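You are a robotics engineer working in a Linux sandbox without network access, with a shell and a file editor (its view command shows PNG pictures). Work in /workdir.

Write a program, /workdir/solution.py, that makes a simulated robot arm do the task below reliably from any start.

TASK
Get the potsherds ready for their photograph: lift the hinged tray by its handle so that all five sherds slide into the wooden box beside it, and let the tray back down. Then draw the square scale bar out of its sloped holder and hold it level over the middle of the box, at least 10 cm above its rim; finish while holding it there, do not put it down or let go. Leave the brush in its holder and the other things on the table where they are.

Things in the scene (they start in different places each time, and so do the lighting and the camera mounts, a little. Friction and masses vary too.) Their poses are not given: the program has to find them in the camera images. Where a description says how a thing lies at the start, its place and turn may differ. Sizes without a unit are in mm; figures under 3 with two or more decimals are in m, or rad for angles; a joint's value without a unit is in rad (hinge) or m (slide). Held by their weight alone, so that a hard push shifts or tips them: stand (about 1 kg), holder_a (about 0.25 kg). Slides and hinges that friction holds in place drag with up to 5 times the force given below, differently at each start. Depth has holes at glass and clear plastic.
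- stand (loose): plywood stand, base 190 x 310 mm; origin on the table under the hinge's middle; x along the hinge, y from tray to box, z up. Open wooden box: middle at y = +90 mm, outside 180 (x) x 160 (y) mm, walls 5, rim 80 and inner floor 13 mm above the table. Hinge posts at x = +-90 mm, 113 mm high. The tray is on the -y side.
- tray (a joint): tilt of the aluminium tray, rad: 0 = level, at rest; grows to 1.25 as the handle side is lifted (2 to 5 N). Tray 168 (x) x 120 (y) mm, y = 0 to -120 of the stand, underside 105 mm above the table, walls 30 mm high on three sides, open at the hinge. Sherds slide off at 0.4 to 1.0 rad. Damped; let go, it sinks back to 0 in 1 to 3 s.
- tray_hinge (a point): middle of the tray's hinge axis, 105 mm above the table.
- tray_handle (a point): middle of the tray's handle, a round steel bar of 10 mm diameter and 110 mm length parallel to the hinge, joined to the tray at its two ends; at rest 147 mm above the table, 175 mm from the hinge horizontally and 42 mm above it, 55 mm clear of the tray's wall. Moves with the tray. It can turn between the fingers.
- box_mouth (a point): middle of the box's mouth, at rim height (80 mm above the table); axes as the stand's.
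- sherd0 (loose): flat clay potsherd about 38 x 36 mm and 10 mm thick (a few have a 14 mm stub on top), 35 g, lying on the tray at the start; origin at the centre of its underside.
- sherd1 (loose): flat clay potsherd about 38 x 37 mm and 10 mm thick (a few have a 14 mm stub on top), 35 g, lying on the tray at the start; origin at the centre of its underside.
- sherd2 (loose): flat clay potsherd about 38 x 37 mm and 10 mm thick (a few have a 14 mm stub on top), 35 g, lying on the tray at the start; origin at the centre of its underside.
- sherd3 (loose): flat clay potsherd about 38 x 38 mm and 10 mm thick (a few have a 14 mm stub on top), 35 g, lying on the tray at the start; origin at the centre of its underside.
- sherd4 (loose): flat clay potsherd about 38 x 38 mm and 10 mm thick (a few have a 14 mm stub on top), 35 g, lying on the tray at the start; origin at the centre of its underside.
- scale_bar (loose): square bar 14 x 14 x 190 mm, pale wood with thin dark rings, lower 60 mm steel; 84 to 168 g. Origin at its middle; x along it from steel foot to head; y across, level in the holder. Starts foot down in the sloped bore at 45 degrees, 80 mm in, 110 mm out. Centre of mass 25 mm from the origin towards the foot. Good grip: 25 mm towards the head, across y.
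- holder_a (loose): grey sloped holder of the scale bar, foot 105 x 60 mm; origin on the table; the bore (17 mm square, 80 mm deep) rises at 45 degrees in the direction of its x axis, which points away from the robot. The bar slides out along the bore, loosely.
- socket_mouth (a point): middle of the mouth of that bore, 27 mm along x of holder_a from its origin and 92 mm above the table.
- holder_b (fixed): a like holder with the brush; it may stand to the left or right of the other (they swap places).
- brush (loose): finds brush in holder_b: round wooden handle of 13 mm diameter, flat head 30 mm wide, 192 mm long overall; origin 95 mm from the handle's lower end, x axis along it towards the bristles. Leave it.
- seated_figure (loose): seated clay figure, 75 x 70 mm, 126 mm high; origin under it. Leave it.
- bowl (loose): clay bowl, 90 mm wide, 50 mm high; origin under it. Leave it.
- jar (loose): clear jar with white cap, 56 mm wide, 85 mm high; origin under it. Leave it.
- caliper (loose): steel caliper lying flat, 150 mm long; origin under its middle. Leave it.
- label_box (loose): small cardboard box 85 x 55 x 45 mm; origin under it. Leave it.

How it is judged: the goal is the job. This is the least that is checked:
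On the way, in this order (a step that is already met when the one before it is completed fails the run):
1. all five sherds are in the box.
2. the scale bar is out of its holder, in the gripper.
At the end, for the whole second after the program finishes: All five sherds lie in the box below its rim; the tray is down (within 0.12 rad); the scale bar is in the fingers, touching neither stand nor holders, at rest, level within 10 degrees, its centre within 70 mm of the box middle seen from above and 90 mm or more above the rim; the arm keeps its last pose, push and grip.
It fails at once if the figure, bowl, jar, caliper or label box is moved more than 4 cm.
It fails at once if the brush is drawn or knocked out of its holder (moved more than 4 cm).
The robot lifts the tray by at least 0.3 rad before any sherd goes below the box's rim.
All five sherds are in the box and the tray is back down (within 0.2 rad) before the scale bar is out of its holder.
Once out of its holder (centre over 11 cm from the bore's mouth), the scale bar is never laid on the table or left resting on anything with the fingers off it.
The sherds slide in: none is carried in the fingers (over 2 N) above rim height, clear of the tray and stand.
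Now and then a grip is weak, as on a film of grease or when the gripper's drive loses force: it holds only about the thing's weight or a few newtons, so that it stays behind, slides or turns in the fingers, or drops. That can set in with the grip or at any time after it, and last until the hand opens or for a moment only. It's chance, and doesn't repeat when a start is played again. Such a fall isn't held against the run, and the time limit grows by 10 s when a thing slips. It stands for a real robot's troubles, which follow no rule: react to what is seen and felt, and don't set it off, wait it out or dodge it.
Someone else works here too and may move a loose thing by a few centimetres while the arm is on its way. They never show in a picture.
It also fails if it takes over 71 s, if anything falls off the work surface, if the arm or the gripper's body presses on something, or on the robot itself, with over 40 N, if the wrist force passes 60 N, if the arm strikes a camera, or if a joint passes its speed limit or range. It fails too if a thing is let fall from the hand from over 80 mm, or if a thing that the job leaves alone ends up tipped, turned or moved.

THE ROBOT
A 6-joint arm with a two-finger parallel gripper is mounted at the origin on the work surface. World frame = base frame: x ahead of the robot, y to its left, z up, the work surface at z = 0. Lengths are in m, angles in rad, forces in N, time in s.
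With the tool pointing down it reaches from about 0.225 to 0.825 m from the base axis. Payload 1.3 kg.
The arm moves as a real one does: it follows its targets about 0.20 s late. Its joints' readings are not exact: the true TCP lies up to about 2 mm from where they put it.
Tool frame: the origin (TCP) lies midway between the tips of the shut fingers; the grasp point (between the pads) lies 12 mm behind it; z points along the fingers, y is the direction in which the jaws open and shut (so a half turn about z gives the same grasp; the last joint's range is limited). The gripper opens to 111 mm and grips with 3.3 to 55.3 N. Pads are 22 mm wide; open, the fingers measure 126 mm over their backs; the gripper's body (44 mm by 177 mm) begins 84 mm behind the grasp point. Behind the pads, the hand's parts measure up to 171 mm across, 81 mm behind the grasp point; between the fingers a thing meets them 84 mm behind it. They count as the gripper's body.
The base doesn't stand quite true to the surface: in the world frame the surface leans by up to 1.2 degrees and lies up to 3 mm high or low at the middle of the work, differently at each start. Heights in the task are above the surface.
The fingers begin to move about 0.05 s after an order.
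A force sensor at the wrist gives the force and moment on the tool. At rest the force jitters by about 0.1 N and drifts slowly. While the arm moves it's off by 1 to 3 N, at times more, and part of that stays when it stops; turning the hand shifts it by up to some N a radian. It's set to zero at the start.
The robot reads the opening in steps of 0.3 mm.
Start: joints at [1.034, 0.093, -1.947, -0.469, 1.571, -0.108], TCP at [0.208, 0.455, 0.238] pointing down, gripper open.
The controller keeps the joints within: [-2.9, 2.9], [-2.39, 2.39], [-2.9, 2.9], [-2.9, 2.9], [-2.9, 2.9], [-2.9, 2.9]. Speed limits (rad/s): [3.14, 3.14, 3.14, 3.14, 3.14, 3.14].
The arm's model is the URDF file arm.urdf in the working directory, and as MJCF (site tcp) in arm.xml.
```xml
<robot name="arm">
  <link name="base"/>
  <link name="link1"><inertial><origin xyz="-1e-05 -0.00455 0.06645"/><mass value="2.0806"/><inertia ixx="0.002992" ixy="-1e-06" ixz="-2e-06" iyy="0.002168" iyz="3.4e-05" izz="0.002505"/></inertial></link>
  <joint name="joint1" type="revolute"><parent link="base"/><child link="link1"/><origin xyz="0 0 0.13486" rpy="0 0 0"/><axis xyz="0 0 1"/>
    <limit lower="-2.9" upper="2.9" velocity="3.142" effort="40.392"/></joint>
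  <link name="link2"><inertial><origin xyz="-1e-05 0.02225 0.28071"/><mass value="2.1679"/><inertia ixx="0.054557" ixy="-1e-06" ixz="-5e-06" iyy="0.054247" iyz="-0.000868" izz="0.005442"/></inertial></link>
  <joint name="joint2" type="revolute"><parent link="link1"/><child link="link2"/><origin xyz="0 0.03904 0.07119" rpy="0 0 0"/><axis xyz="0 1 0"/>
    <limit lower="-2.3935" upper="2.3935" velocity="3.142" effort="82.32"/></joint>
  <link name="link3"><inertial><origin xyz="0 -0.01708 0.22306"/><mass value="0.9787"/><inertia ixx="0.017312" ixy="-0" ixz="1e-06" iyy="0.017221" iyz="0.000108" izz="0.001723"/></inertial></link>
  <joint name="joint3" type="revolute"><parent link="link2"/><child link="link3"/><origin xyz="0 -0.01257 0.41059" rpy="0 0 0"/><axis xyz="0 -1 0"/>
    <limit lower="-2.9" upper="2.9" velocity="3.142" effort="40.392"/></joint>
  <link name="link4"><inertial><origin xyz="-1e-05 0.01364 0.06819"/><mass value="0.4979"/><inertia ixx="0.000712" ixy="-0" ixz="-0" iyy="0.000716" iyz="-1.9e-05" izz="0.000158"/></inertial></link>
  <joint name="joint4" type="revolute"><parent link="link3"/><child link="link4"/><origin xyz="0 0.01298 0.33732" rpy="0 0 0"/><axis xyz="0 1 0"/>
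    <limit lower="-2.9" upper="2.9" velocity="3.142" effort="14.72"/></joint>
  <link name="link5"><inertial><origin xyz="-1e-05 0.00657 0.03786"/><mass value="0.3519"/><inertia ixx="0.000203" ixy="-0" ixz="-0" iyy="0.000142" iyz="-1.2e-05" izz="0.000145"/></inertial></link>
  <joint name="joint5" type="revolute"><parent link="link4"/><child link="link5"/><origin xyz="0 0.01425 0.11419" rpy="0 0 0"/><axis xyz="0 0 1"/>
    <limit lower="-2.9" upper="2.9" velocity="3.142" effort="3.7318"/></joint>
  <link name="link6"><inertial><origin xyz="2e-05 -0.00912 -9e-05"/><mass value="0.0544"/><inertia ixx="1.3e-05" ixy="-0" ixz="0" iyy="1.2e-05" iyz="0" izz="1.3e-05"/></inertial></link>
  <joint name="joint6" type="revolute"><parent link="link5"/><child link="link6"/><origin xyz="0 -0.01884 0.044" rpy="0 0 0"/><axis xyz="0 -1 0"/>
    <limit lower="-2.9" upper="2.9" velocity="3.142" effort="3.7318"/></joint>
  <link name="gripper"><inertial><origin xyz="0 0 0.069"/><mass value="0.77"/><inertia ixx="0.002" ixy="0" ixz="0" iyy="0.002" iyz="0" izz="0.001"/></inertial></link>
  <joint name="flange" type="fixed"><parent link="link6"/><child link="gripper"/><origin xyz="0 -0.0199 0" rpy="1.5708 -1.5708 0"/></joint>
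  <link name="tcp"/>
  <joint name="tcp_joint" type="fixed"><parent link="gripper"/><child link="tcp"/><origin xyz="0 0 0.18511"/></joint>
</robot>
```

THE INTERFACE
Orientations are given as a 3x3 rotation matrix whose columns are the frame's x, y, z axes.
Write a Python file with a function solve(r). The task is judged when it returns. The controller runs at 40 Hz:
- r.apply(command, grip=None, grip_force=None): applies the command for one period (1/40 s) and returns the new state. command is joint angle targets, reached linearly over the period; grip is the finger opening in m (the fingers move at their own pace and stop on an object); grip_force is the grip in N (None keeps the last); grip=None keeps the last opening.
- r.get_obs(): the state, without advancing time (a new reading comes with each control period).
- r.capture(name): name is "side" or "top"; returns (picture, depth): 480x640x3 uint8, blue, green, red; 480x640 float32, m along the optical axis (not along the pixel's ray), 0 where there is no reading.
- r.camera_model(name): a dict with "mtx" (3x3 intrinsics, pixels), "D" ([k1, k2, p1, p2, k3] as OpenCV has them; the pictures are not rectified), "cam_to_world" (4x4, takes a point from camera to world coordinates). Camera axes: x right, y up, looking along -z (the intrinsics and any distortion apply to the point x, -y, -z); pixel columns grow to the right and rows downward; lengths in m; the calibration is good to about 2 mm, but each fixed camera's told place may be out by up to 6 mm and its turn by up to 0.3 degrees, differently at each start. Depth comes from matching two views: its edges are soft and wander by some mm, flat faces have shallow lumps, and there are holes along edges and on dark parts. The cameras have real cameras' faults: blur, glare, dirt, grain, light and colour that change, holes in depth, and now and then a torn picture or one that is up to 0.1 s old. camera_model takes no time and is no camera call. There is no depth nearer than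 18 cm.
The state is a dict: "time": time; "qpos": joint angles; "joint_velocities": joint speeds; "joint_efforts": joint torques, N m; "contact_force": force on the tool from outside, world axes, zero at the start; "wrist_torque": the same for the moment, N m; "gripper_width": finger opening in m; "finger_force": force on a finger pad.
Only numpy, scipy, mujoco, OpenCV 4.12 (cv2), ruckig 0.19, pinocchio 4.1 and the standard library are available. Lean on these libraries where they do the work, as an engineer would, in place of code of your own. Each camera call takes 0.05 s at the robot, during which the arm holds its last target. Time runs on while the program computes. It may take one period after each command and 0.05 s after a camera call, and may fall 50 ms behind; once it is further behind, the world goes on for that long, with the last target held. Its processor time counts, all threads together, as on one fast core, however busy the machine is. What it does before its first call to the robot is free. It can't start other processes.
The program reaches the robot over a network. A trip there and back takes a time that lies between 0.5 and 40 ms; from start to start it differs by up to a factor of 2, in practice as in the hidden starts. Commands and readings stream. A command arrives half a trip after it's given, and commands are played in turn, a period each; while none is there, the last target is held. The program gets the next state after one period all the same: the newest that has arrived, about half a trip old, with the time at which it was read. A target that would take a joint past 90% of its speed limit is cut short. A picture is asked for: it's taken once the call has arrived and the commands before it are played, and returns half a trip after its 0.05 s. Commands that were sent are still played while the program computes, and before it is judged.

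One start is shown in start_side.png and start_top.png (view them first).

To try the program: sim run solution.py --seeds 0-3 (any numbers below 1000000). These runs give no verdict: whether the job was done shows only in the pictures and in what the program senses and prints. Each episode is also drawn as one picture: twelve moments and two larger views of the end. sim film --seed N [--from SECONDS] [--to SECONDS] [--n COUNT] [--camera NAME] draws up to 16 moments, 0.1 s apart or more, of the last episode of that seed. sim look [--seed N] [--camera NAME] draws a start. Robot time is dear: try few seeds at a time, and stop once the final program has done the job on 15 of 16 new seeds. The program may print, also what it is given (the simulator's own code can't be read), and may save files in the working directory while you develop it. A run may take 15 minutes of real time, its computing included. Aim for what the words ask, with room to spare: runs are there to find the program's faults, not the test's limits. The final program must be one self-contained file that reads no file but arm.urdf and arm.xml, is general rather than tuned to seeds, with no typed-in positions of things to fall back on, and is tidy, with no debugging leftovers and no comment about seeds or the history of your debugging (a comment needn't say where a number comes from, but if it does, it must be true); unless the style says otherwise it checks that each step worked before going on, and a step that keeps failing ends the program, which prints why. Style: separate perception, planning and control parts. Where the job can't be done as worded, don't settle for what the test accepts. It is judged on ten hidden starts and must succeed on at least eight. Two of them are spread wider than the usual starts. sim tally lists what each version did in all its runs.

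View /workdir/start_side.png

View /workdir/start_top.png

```bash
cd /workdir; ls -la; cat arm.xml; sim --help; nproc; python -V
```

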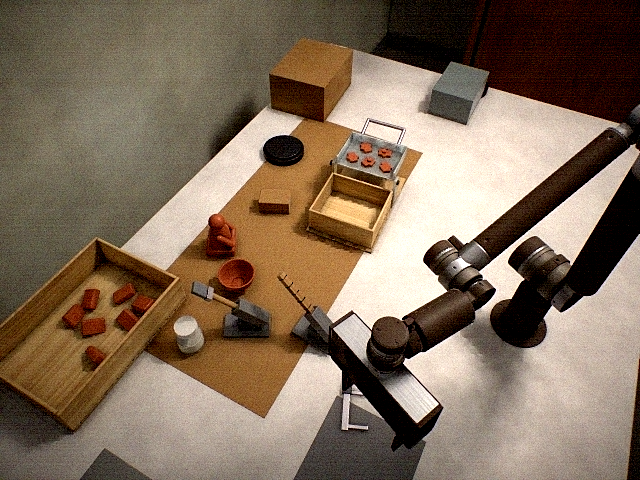

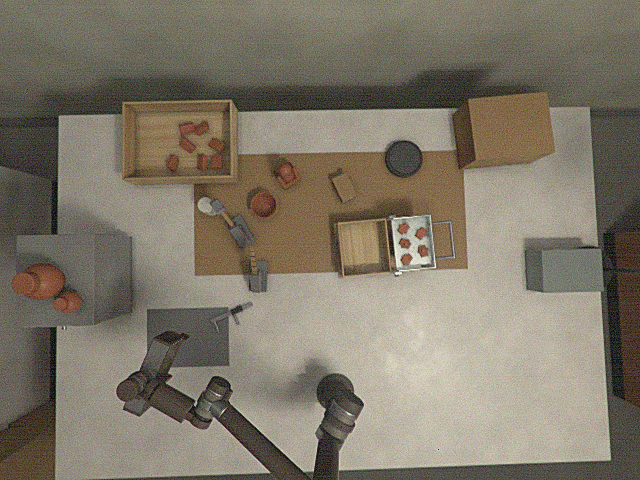

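```text
total 1340
drwxr-xr-x  3 agent agent   4096 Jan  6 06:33 .
drwxr-xr-x 23 root  root    4096 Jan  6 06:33 ..
-rw-r--r--  1 agent agent   3042 Jan  1  1970 arm.urdf
-rw-r--r--  1 agent agent   2086 Jan  1  1970 arm.xml
drwxr-xr-x  2 agent agent   4096 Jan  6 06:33 pics
-rw-r--r--  1 agent agent 658026 Jan  1  1970 start_side.png
-rw-r--r--  1 agent agent 688769 Jan  1  1970 start_top.png
<mujoco model="arm">
  <compiler angle="radian" eulerseq="XYZ"/>
  <worldbody>
    <body name="link1" pos="0 0 0.13486" euler="0 0 0">
      <joint name="joint1" axis="0 0 1" range="-2.9 2.9" armature="0.194"/>
      <inertial pos="-1e-05 -0.00455 0.06645" mass="2.0806" fullinertia="0.002992 0.002168 0.002505 -1e-06 -2e-06 3.4e-05"/>
      <body name="link2" pos="0 0.03904 0.07119" euler="0 0 0">
        <joint name="joint2" axis="0 1 0" range="-2.3935 2.3935" armature="0.366"/>
        <inertial pos="-1e-05 0.02225 0.28071" mass="2.1679" fullinertia="0.054557 0.054247 0.005442 -1e-06 -5e-06 -0.000868"/>
        <body name="link3" pos="0 -0.01257 0.41059" euler="0 0 0">
          <joint name="joint3" axis="0 -1 0" range="-2.9 2.9" armature="0.109"/>
          <inertial pos="0 -0.01708 0.22306" mass="0.9787" fullinertia="0.017312 0.017221 0.001723 -0 1e-06 0.000108"/>
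          <body name="link4" pos="0 0.01298 0.33732" euler="0 0 0">
            <joint name="joint4" axis="0 1 0" range="-2.9 2.9" armature="0.0262"/>
            <inertial pos="-1e-05 0.01364 0.06819" mass="0.4979" fullinertia="0.000712 0.000716 0.000158 -0 -0 -1.9e-05"/>
            <body name="link5" pos="0 0.01425 0.11419" euler="0 0 0">
              <joint name="joint5" axis="0 0 1" range="-2.9 2.9" armature="0.00687"/>
              <inertial pos="-1e-05 0.00657 0.03786" mass="0.3519" fullinertia="0.000203 0.000142 0.000145 -0 -0 -1.2e-05"/>
              <body name="link6" pos="0 -0.01884 0.044" euler="0 0 0">
                <joint name="joint6" axis="0 -1 0" range="-2.9 2.9" armature="0.00334"/>
                <inertial pos="2e-05 -0.00912 -9e-05" mass="0.0544" fullinertia="1.3e-05 1.2e-05 1.3e-05 -0 0 0"/>
                <body name="gripper" pos="0 -0.0199 0" euler="1.5708 -1.5708 0">
                  <inertial pos="0 0 0.069" mass="0.77" diaginertia="0.002 0.002 0.001"/>
                  <site name="tcp" pos="0 0 0.18511"/>
                </body>
              </body>
            </body>
          </body>
        </body>
      </body>
    </body>
  </worldbody>
</mujoco>usage: sim [-h] {run,look,film,tally} ...

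positional arguments:
  {run,look,film,tally}

options:
  -h, --help            show this help message and exit
4
Python 3.13.15
```

```bash
cd /workdir; for c in run look film tally; do sim $c --help; done; ls pics; cat arm.urdf | head -5; python -c "import matplotlib; print(matplotlib.__version__)"; pip list 2>/dev/null
```

```text
usage: sim run [-h] [--seeds SEEDS] [--film] program

positional arguments:
  program

options:
  -h, --help     show this help message and exit
  --seeds SEEDS
  --film
usage: sim look [-h] [--seed SEED] [--camera CAMERA]

options:
  -h, --help       show this help message and exit
  --seed SEED
  --camera CAMERA
usage: sim film [-h] [--seed SEED] [--from START] [--to STOP] [--n N]
                [--camera CAMERA]

options:
  -h, --help       show this help message and exit
  --seed SEED
  --from START
  --to STOP
  --n N
  --camera CAMERA
usage: sim tally [-h] [program]

positional arguments:
  program

options:
  -h, --help  show this help message and exit
<robot name="arm">
  <link name="base"/>
  <link name="link1"><inertial><origin xyz="-1e-05 -0.00455 0.06645"/><mass value="2.0806"/><inertia ixx="0.002992" ixy="-1e-06" ixz="-2e-06" iyy="0.002168" iyz="3.4e-05" izz="0.002505"/></inertial></link>
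  <joint name="joint1" type="revolute"><parent link="base"/><child link="link1"/><origin xyz="0 0 0.13486" rpy="0 0 0"/><axis xyz="0 0 1"/>
    <limit lower="-2.9" upper="2.9" velocity="3.142" effort="40.392"/></joint>
Traceback (most recent call last):
  File "<string>", line 1, in <module>
    import matplotlib; print(matplotlib.__version__)
    ^^^^^^^^^^^^^^^^^
ModuleNotFoundError: No module named 'matplotlib'
```

```bash
cd /workdir; mkdir -p data; cat > collect.py <<'E'
import numpy as np, pickle, os, time
def solve(r):
    o=r.get_obs()
    d={'obs':o}
    for n in ('top','side'):
        d[n+'_m']=r.camera_model(n)
        d[n]=[r.capture(n) for _ in range(6)]
    print(r.get_obs())
    k=len(os.listdir('data'))
    tag='%d_%d'%(k,os.getpid())
    pickle.dump(d,open('data/c%s.pkl'%tag,'wb'))
    print(tag,d['top_m'],d['side_m'])
E
sim run collect.py --seeds 0-7; ls data pics
```

```text
seed 0: ran (1.92 s)
  peaks (forces smoothed over 0.04 s; joint_speed as a share of its limit): {'wrist_N': 1.89, 'joint_speed': 0.02}
  printed:
    {'time': 0.625, 'qpos': array([ 1.03694308,  0.10396724, -1.95386252, -0.45947736,  1.575604  ,
           -0.10760476]), 'joint_velocities': array([ 0.00377676,  0.02350923, -0.02802956,  0.03529557, -0.00099165,
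           -0.00142248]), 'joint_efforts': array([-4.81460600e-02, -1.07454062e+01,  8.03645328e+00, -1.82220122e+00,
           -9.42538077e-04, -4.49930961e-03]), 'contact_force': array([-0.36917501,  0.22847732, -0.1853027 ]), 'wrist_torque': array([0.00743556, 0.00486503, 0.01027472]), 'finger_force': 0.0, 'gripper_width': 0.11102700000000001}
    3_921 {'mtx': array([[366.18,   0.  , 321.49],
           [  0.  , 366.23, 235.12],
           [  0.  ,   0.  ,   1.  ]]), 'D': array([-0.03299,  0.0374 ,  0.00034, -0.00014, -0.01302]), 'cam_to_world': array([[-0.00735646,  0.9975441 , -0.06965383,  0.45904327],
           [-0.99993299, -0.00796098, -0.00840524,  0.02049117],
           [-0.00893911,  0.06958733,  0.99753581,  1.24956867],
           [ 0.        ,  0.        ,  0.        ,  1.        ]])} {'mtx': array([[493.69,   0.  , 316.42],
           [  0.  , 493.69, 217.2 ],
           [  0.  ,   0.  ,   1.  ]]), 'D': array([0., 0., 0., 0., 0.]), 'cam_to_world': array([[-0.86790697,  0.37999081, -0.31991324,  0.15325635],
           [-0.49666253, -0.65349524,  0.57120076,  0.71884448],
           [ 0.00798926,  0.65463804,  0.75590027,  1.01780808],
           [ 0.        ,  0.        ,  0.        ,  1.        ]])}
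seed 1: ran (1.92 s)
  peaks (forces smoothed over 0.04 s; joint_speed as a share of its limit): {'wrist_N': 0.01, 'joint_speed': 0.0}
  printed:
    {'time': 0.6167, 'qpos': array([ 1.03419175,  0.09278327, -1.95408373, -0.45942158,  1.57631377,
           -0.10760295]), 'joint_velocities': array([ 0.00042718, -0.0006125 ,  0.00099845,  0.00027778,  0.00017814,
           -0.00056156]), 'joint_efforts': array([-1.85568374e+00, -1.63335439e+01,  7.98995486e+00, -1.67553060e+00,
           -1.77164896e-03,  4.49362579e-03]), 'contact_force': array([ 0.0064627 , -0.0389624 ,  0.05665566]), 'wrist_torque': array([0.00053519, 0.00270104, 0.005532  ]), 'finger_force': 0.0, 'gripper_width': 0.11102700000000001}
    1_923 {'mtx': array([[366.18,   0.  , 321.49],
           [  0.  , 366.23, 235.12],
           [  0.  ,   0.  ,   1.  ]]), 'D': array([-0.03299,  0.0374 ,  0.00034, -0.00014, -0.01302]), 'cam_to_world': array([[-2.01672174e-02,  9.97787638e-01, -6.33491373e-02,
             4.62124791e-01],
           [-9.99796261e-01, -2.01804473e-02,  4.31066720e-04,
             4.63659043e-02],
           [-8.48300882e-04,  6.33449241e-02,  9.97991333e-01,
             1.26927501e+00],
           [ 0.00000000e+00,  0.00000000e+00,  0.00000000e+00,
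             1.00000000e+00]])} {'mtx': array([[493.69,   0.  , 316.42],
           [  0.  , 493.69, 217.2 ],
           [  0.  ,   0.  ,   1.  ]]), 'D': array([0., 0., 0., 0., 0.]), 'cam_to_world': array([[-0.8849472 ,  0.35380877, -0.30279993,  0.16944243],
           [-0.46568895, -0.67024289,  0.57784796,  0.74558314],
           [ 0.00149817,  0.65237552,  0.75789441,  1.02704866],
           [ 0.        ,  0.        ,  0.        ,  1.        ]])}
seed 2: ran (1.92 s)
  peaks (forces smoothed over 0.04 s; joint_speed as a share of its limit): {'wrist_N': 1.88, 'joint_speed': 0.02}
  printed:
    {'time': 0.625, 'qpos': array([ 1.0346601 ,  0.10399243, -1.9538315 , -0.45963505,  1.57501691,
           -0.10759766]), 'joint_velocities': array([-0.001524  ,  0.0199918 , -0.02893261,  0.03328241,  0.0013798 ,
            0.00096733]), 'joint_efforts': array([-9.56249992e-03, -1.07856004e+01,  8.01589854e+00, -1.81473511e+00,
           -1.77683764e-04, -8.50222933e-03]), 'contact_force': array([-0.0196067 ,  0.30519973,  0.25561781]), 'wrist_torque': array([0.00869025, 0.01191913, 0.00298375]), 'finger_force': 0.0, 'gripper_width': 0.11102700000000001}
    1_925 {'mtx': array([[366.18,   0.  , 321.49],
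           [  0.  , 366.23, 235.12],
           [  0.  ,   0.  ,   1.  ]]), 'D': array([-0.03299,  0.0374 ,  0.00034, -0.00014, -0.01302]), 'cam_to_world': array([[ 0.01453395,  0.99677652, -0.07890075,  0.44805581],
           [-0.99982246,  0.01543398,  0.01080916,  0.04426523],
           [ 0.01199207,  0.07872965,  0.99682387,  1.27267201],
           [ 0.        ,  0.        ,  0.        ,  1.        ]])} {'mtx': array([[493.69,   0.  , 316.42],
           [  0.  , 493.69, 217.2 ],
           [  0.  ,   0.  ,   1.  ]]), 'D': array([0., 0., 0., 0., 0.]), 'cam_to_world': array([[-0.87010665,  0.36801986, -0.32783502,  0.14506701],
           [-0.49279048, -0.66105891,  0.56582564,  0.73385899],
           [-0.00848319,  0.65388263,  0.75654844,  1.05133248],
           [ 0.        ,  0.        ,  0.        ,  1.        ]])}
seed 3: ran (1.97 s, 0.05 s of it while the program computed)
  peaks (forces smoothed over 0.04 s; joint_speed as a share of its limit): {'wrist_N': 0.08, 'joint_speed': 0.0}
  printed:
    {'time': 0.625, 'qpos': array([ 1.03007614,  0.09278907, -1.95405237, -0.45944908,  1.56509843,
           -0.10732849]), 'joint_velocities': array([ 0.00099614, -0.00063527,  0.00071533,  0.00078988,  0.00054433,
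            0.00173499]), 'joint_efforts': array([ 1.80608631e-01, -1.66879931e+01,  7.90520835e+00, -1.65921718e+00,
           -4.53207127e-03, -1.50173228e-03]), 'contact_force': array([-0.16333846,  0.0328526 ,  0.07290182]), 'wrist_torque': array([ 0.00327263, -0.00056687,  0.00080974]), 'finger_force': 0.0, 'gripper_width': 0.11102700000000001}
    0_931 {'mtx': array([[366.18,   0.  , 321.49],
           [  0.  , 366.23, 235.12],
           [  0.  ,   0.  ,   1.  ]]), 'D': array([-0.03299,  0.0374 ,  0.00034, -0.00014, -0.01302]), 'cam_to_world': array([[ 0.02364127,  0.99760915, -0.06493906,  0.44030719],
           [-0.99961842,  0.02266064, -0.01579611,  0.03780649],
           [-0.01428679,  0.06528772,  0.9977642 ,  1.27040268],
           [ 0.        ,  0.        ,  0.        ,  1.        ]])} {'mtx': array([[493.69,   0.  , 316.42],
           [  0.  , 493.69, 217.2 ],
           [  0.  ,   0.  ,   1.  ]]), 'D': array([0., 0., 0., 0., 0.]), 'cam_to_world': array([[-0.8756639 ,  0.34393389, -0.33900178,  0.11249859],
           [-0.48278445, -0.64016173,  0.5975886 ,  0.74820005],
           [-0.011485  ,  0.68695156,  0.72661245,  1.00172535],
           [ 0.        ,  0.        ,  0.        ,  1.        ]])}
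seed 4: ran (1.97 s, 0.05 s of it while the program computed)
  peaks (forces smoothed over 0.04 s; joint_speed as a share of its limit): {'wrist_N': 0.02, 'joint_speed': 0.0}
  printed:
    {'time': 0.6167, 'qpos': array([ 1.03869975,  0.09278135, -1.95408765, -0.45964613,  1.57648081,
           -0.10760765]), 'joint_velocities': array([-0.00057299,  0.0014016 , -0.00068238,  0.00018894, -0.00034062,
            0.00180261]), 'joint_efforts': array([-1.10849028e-01, -1.63289313e+01,  7.99240862e+00, -1.58725356e+00,
            2.81290735e-04, -3.15860928e-03]), 'contact_force': array([0.01005166, 0.10354581, 0.05170208]), 'wrist_torque': array([0.00206014, 0.00214347, 0.00813404]), 'finger_force': 0.0, 'gripper_width': 0.11102700000000001}
    4_3419 {'mtx': array([[366.18,   0.  , 321.49],
           [  0.  , 366.23, 235.12],
           [  0.  ,   0.  ,   1.  ]]), 'D': array([-0.03299,  0.0374 ,  0.00034, -0.00014, -0.01302]), 'cam_to_world': array([[ 0.01188539,  0.99735211, -0.07174615,  0.45713249],
           [-0.99986202,  0.01102119, -0.01242908,  0.03636654],
           [-0.01160544,  0.07188397,  0.99734548,  1.275456  ],
           [ 0.        ,  0.        ,  0.        ,  1.        ]])} {'mtx': array([[493.69,   0.  , 316.42],
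           [  0.  , 493.69, 217.2 ],
           [  0.  ,   0.  ,   1.  ]]), 'D': array([0., 0., 0., 0., 0.]), 'cam_to_world': array([[-0.89145024,  0.35663454, -0.27951437,  0.18032265],
           [-0.45283643, -0.67942689,  0.57733723,  0.72098449],
           [ 0.01598882,  0.6412417 ,  0.76717237,  1.04114839],
           [ 0.        ,  0.        ,  0.        ,  1.        ]])}
seed 5: ran (1.92 s)
  peaks (forces smoothed over 0.04 s; joint_speed as a share of its limit): {'wrist_N': 1.9, 'joint_speed': 0.02}
  printed:
    {'time': 0.625, 'qpos': array([ 1.03433451,  0.10398746, -1.95384326, -0.45965087,  1.57662106,
           -0.10759805]), 'joint_velocities': array([-0.00202988,  0.02214065, -0.02694401,  0.03455365, -0.00773472,
            0.00013971]), 'joint_efforts': array([-1.77132317e+00, -1.07863908e+01,  8.01002435e+00, -1.81472803e+00,
           -8.35195760e-03,  1.00712686e-02]), 'contact_force': array([-0.18589314, -0.021483  ,  0.15351866]), 'wrist_torque': array([0.01837854, 0.00644632, 0.00383269]), 'finger_force': 0.0, 'gripper_width': 0.11102700000000001}
    7_3422 {'mtx': array([[366.18,   0.  , 321.49],
           [  0.  , 366.23, 235.12],
           [  0.  ,   0.  ,   1.  ]]), 'D': array([-0.03299,  0.0374 ,  0.00034, -0.00014, -0.01302]), 'cam_to_world': array([[-1.61974041e-02,  9.97778445e-01, -6.46205734e-02,
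             4.51524354e-01],
           [-9.99868701e-01, -1.61328360e-02,  1.52089920e-03,
             3.51849706e-02],
           [ 4.75007320e-04,  6.46367234e-02,  9.97908748e-01,
             1.25837806e+00],
           [ 0.00000000e+00,  0.00000000e+00,  0.00000000e+00,
             1.00000000e+00]])} {'mtx': array([[493.69,   0.  , 316.42],
           [  0.  , 493.69, 217.2 ],
           [  0.  ,   0.  ,   1.  ]]), 'D': array([0., 0., 0., 0., 0.]), 'cam_to_world': array([[-0.88214094,  0.33860501, -0.32737443,  0.13588452],
           [-0.47021139, -0.67299035,  0.57095117,  0.72340179],
           [-0.02699291,  0.65759459,  0.75288827,  1.03841389],
           [ 0.        ,  0.        ,  0.        ,  1.        ]])}
seed 6: ran (1.92 s)
  peaks (forces smoothed over 0.04 s; joint_speed as a share of its limit): {'wrist_N': 0.02, 'joint_speed': 0.0}
  printed:
    {'time': 0.625, 'qpos': array([ 1.03418147,  0.09278418, -1.95408508, -0.45931818,  1.57645557,
           -0.1076022 ]), 'joint_velocities': array([-7.09341825e-04,  1.25897136e-03, -2.57529363e-04, -6.18092224e-05,
            1.42107026e-03,  1.42961884e-03]), 'joint_efforts': array([-1.84582313e+00, -1.63992539e+01,  7.97277304e+00, -1.67090805e+00,
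            1.57505284e-02,  1.77416200e-03]), 'contact_force': array([-0.12946389,  0.03804941, -0.11410232]), 'wrist_torque': array([ 0.00044863,  0.00637388, -0.00692332]), 'finger_force': 0.0, 'gripper_width': 0.11102700000000001}
    5_3425 {'mtx': array([[366.18,   0.  , 321.49],
           [  0.  , 366.23, 235.12],
           [  0.  ,   0.  ,   1.  ]]), 'D': array([-0.03299,  0.0374 ,  0.00034, -0.00014, -0.01302]), 'cam_to_world': array([[ 1.27411024e-02,  9.99136241e-01, -3.95529433e-02,
             4.96231309e-01],
           [-9.99918156e-01,  1.26852223e-02, -1.66344824e-03,
             2.64255009e-02],
           [-1.16027354e-03,  3.95709003e-02,  9.99216092e-01,
             1.26453555e+00],
           [ 0.00000000e+00,  0.00000000e+00,  0.00000000e+00,
             1.00000000e+00]])} {'mtx': array([[493.69,   0.  , 316.42],
           [  0.  , 493.69, 217.2 ],
           [  0.  ,   0.  ,   1.  ]]), 'D': array([0., 0., 0., 0., 0.]), 'cam_to_world': array([[-0.87611772,  0.37708811, -0.30037028,  0.16768341],
           [-0.48135063, -0.64956135,  0.58853345,  0.72712404],
           [ 0.02682004,  0.660208  ,  0.75060381,  1.03073745],
           [ 0.        ,  0.        ,  0.        ,  1.        ]])}
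seed 7: ran (1.92 s)
  peaks (forces smoothed over 0.04 s; joint_speed as a share of its limit): {'wrist_N': 0.06, 'joint_speed': 0.0}
  printed:
    {'time': 0.625, 'qpos': array([ 1.03152414,  0.09277497, -1.95405967, -0.45968561,  1.57128552,
           -0.10761215]), 'joint_velocities': array([-0.00035784, -0.00074225, -0.00228875,  0.00019779, -0.00121627,
            0.00175141]), 'joint_efforts': array([ 3.51337208e-02, -1.67319210e+01,  7.90119069e+00, -1.57669048e+00,
            6.81673180e-05, -8.72754778e-03]), 'contact_force': array([-0.02514724,  0.04599306,  0.1250826 ]), 'wrist_torque': array([-0.00605882, -0.00894575,  0.00648784]), 'finger_force': 0.0, 'gripper_width': 0.11102700000000001}
    6_3428 {'mtx': array([[366.18,   0.  , 321.49],
           [  0.  , 366.23, 235.12],
           [  0.  ,   0.  ,   1.  ]]), 'D': array([-0.03299,  0.0374 ,  0.00034, -0.00014, -0.01302]), 'cam_to_world': array([[ 0.0300473 ,  0.99533624, -0.09166755,  0.42616859],
           [-0.99909361,  0.02714064, -0.03279241,  0.01520914],
           [-0.03015155,  0.09256978,  0.99524958,  1.25232248],
           [ 0.        ,  0.        ,  0.        ,  1.        ]])} {'mtx': array([[493.69,   0.  , 316.42],
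           [  0.  , 493.69, 217.2 ],
           [  0.  ,   0.  ,   1.  ]]), 'D': array([0., 0., 0., 0., 0.]), 'cam_to_world': array([[-0.87767362,  0.3503179 , -0.32705715,  0.12479996],
           [-0.47802394, -0.68884633,  0.54496225,  0.70910737],
           [-0.03438209,  0.63464013,  0.7720426 ,  1.03645912],
           [ 0.        ,  0.        ,  0.        ,  1.        ]])}
8 run
data:
c0_931.pkl
c1_923.pkl
c1_925.pkl
c3_921.pkl
c4_3419.pkl
c5_3425.pkl
c6_3428.pkl
c7_3422.pkl

pics:
```

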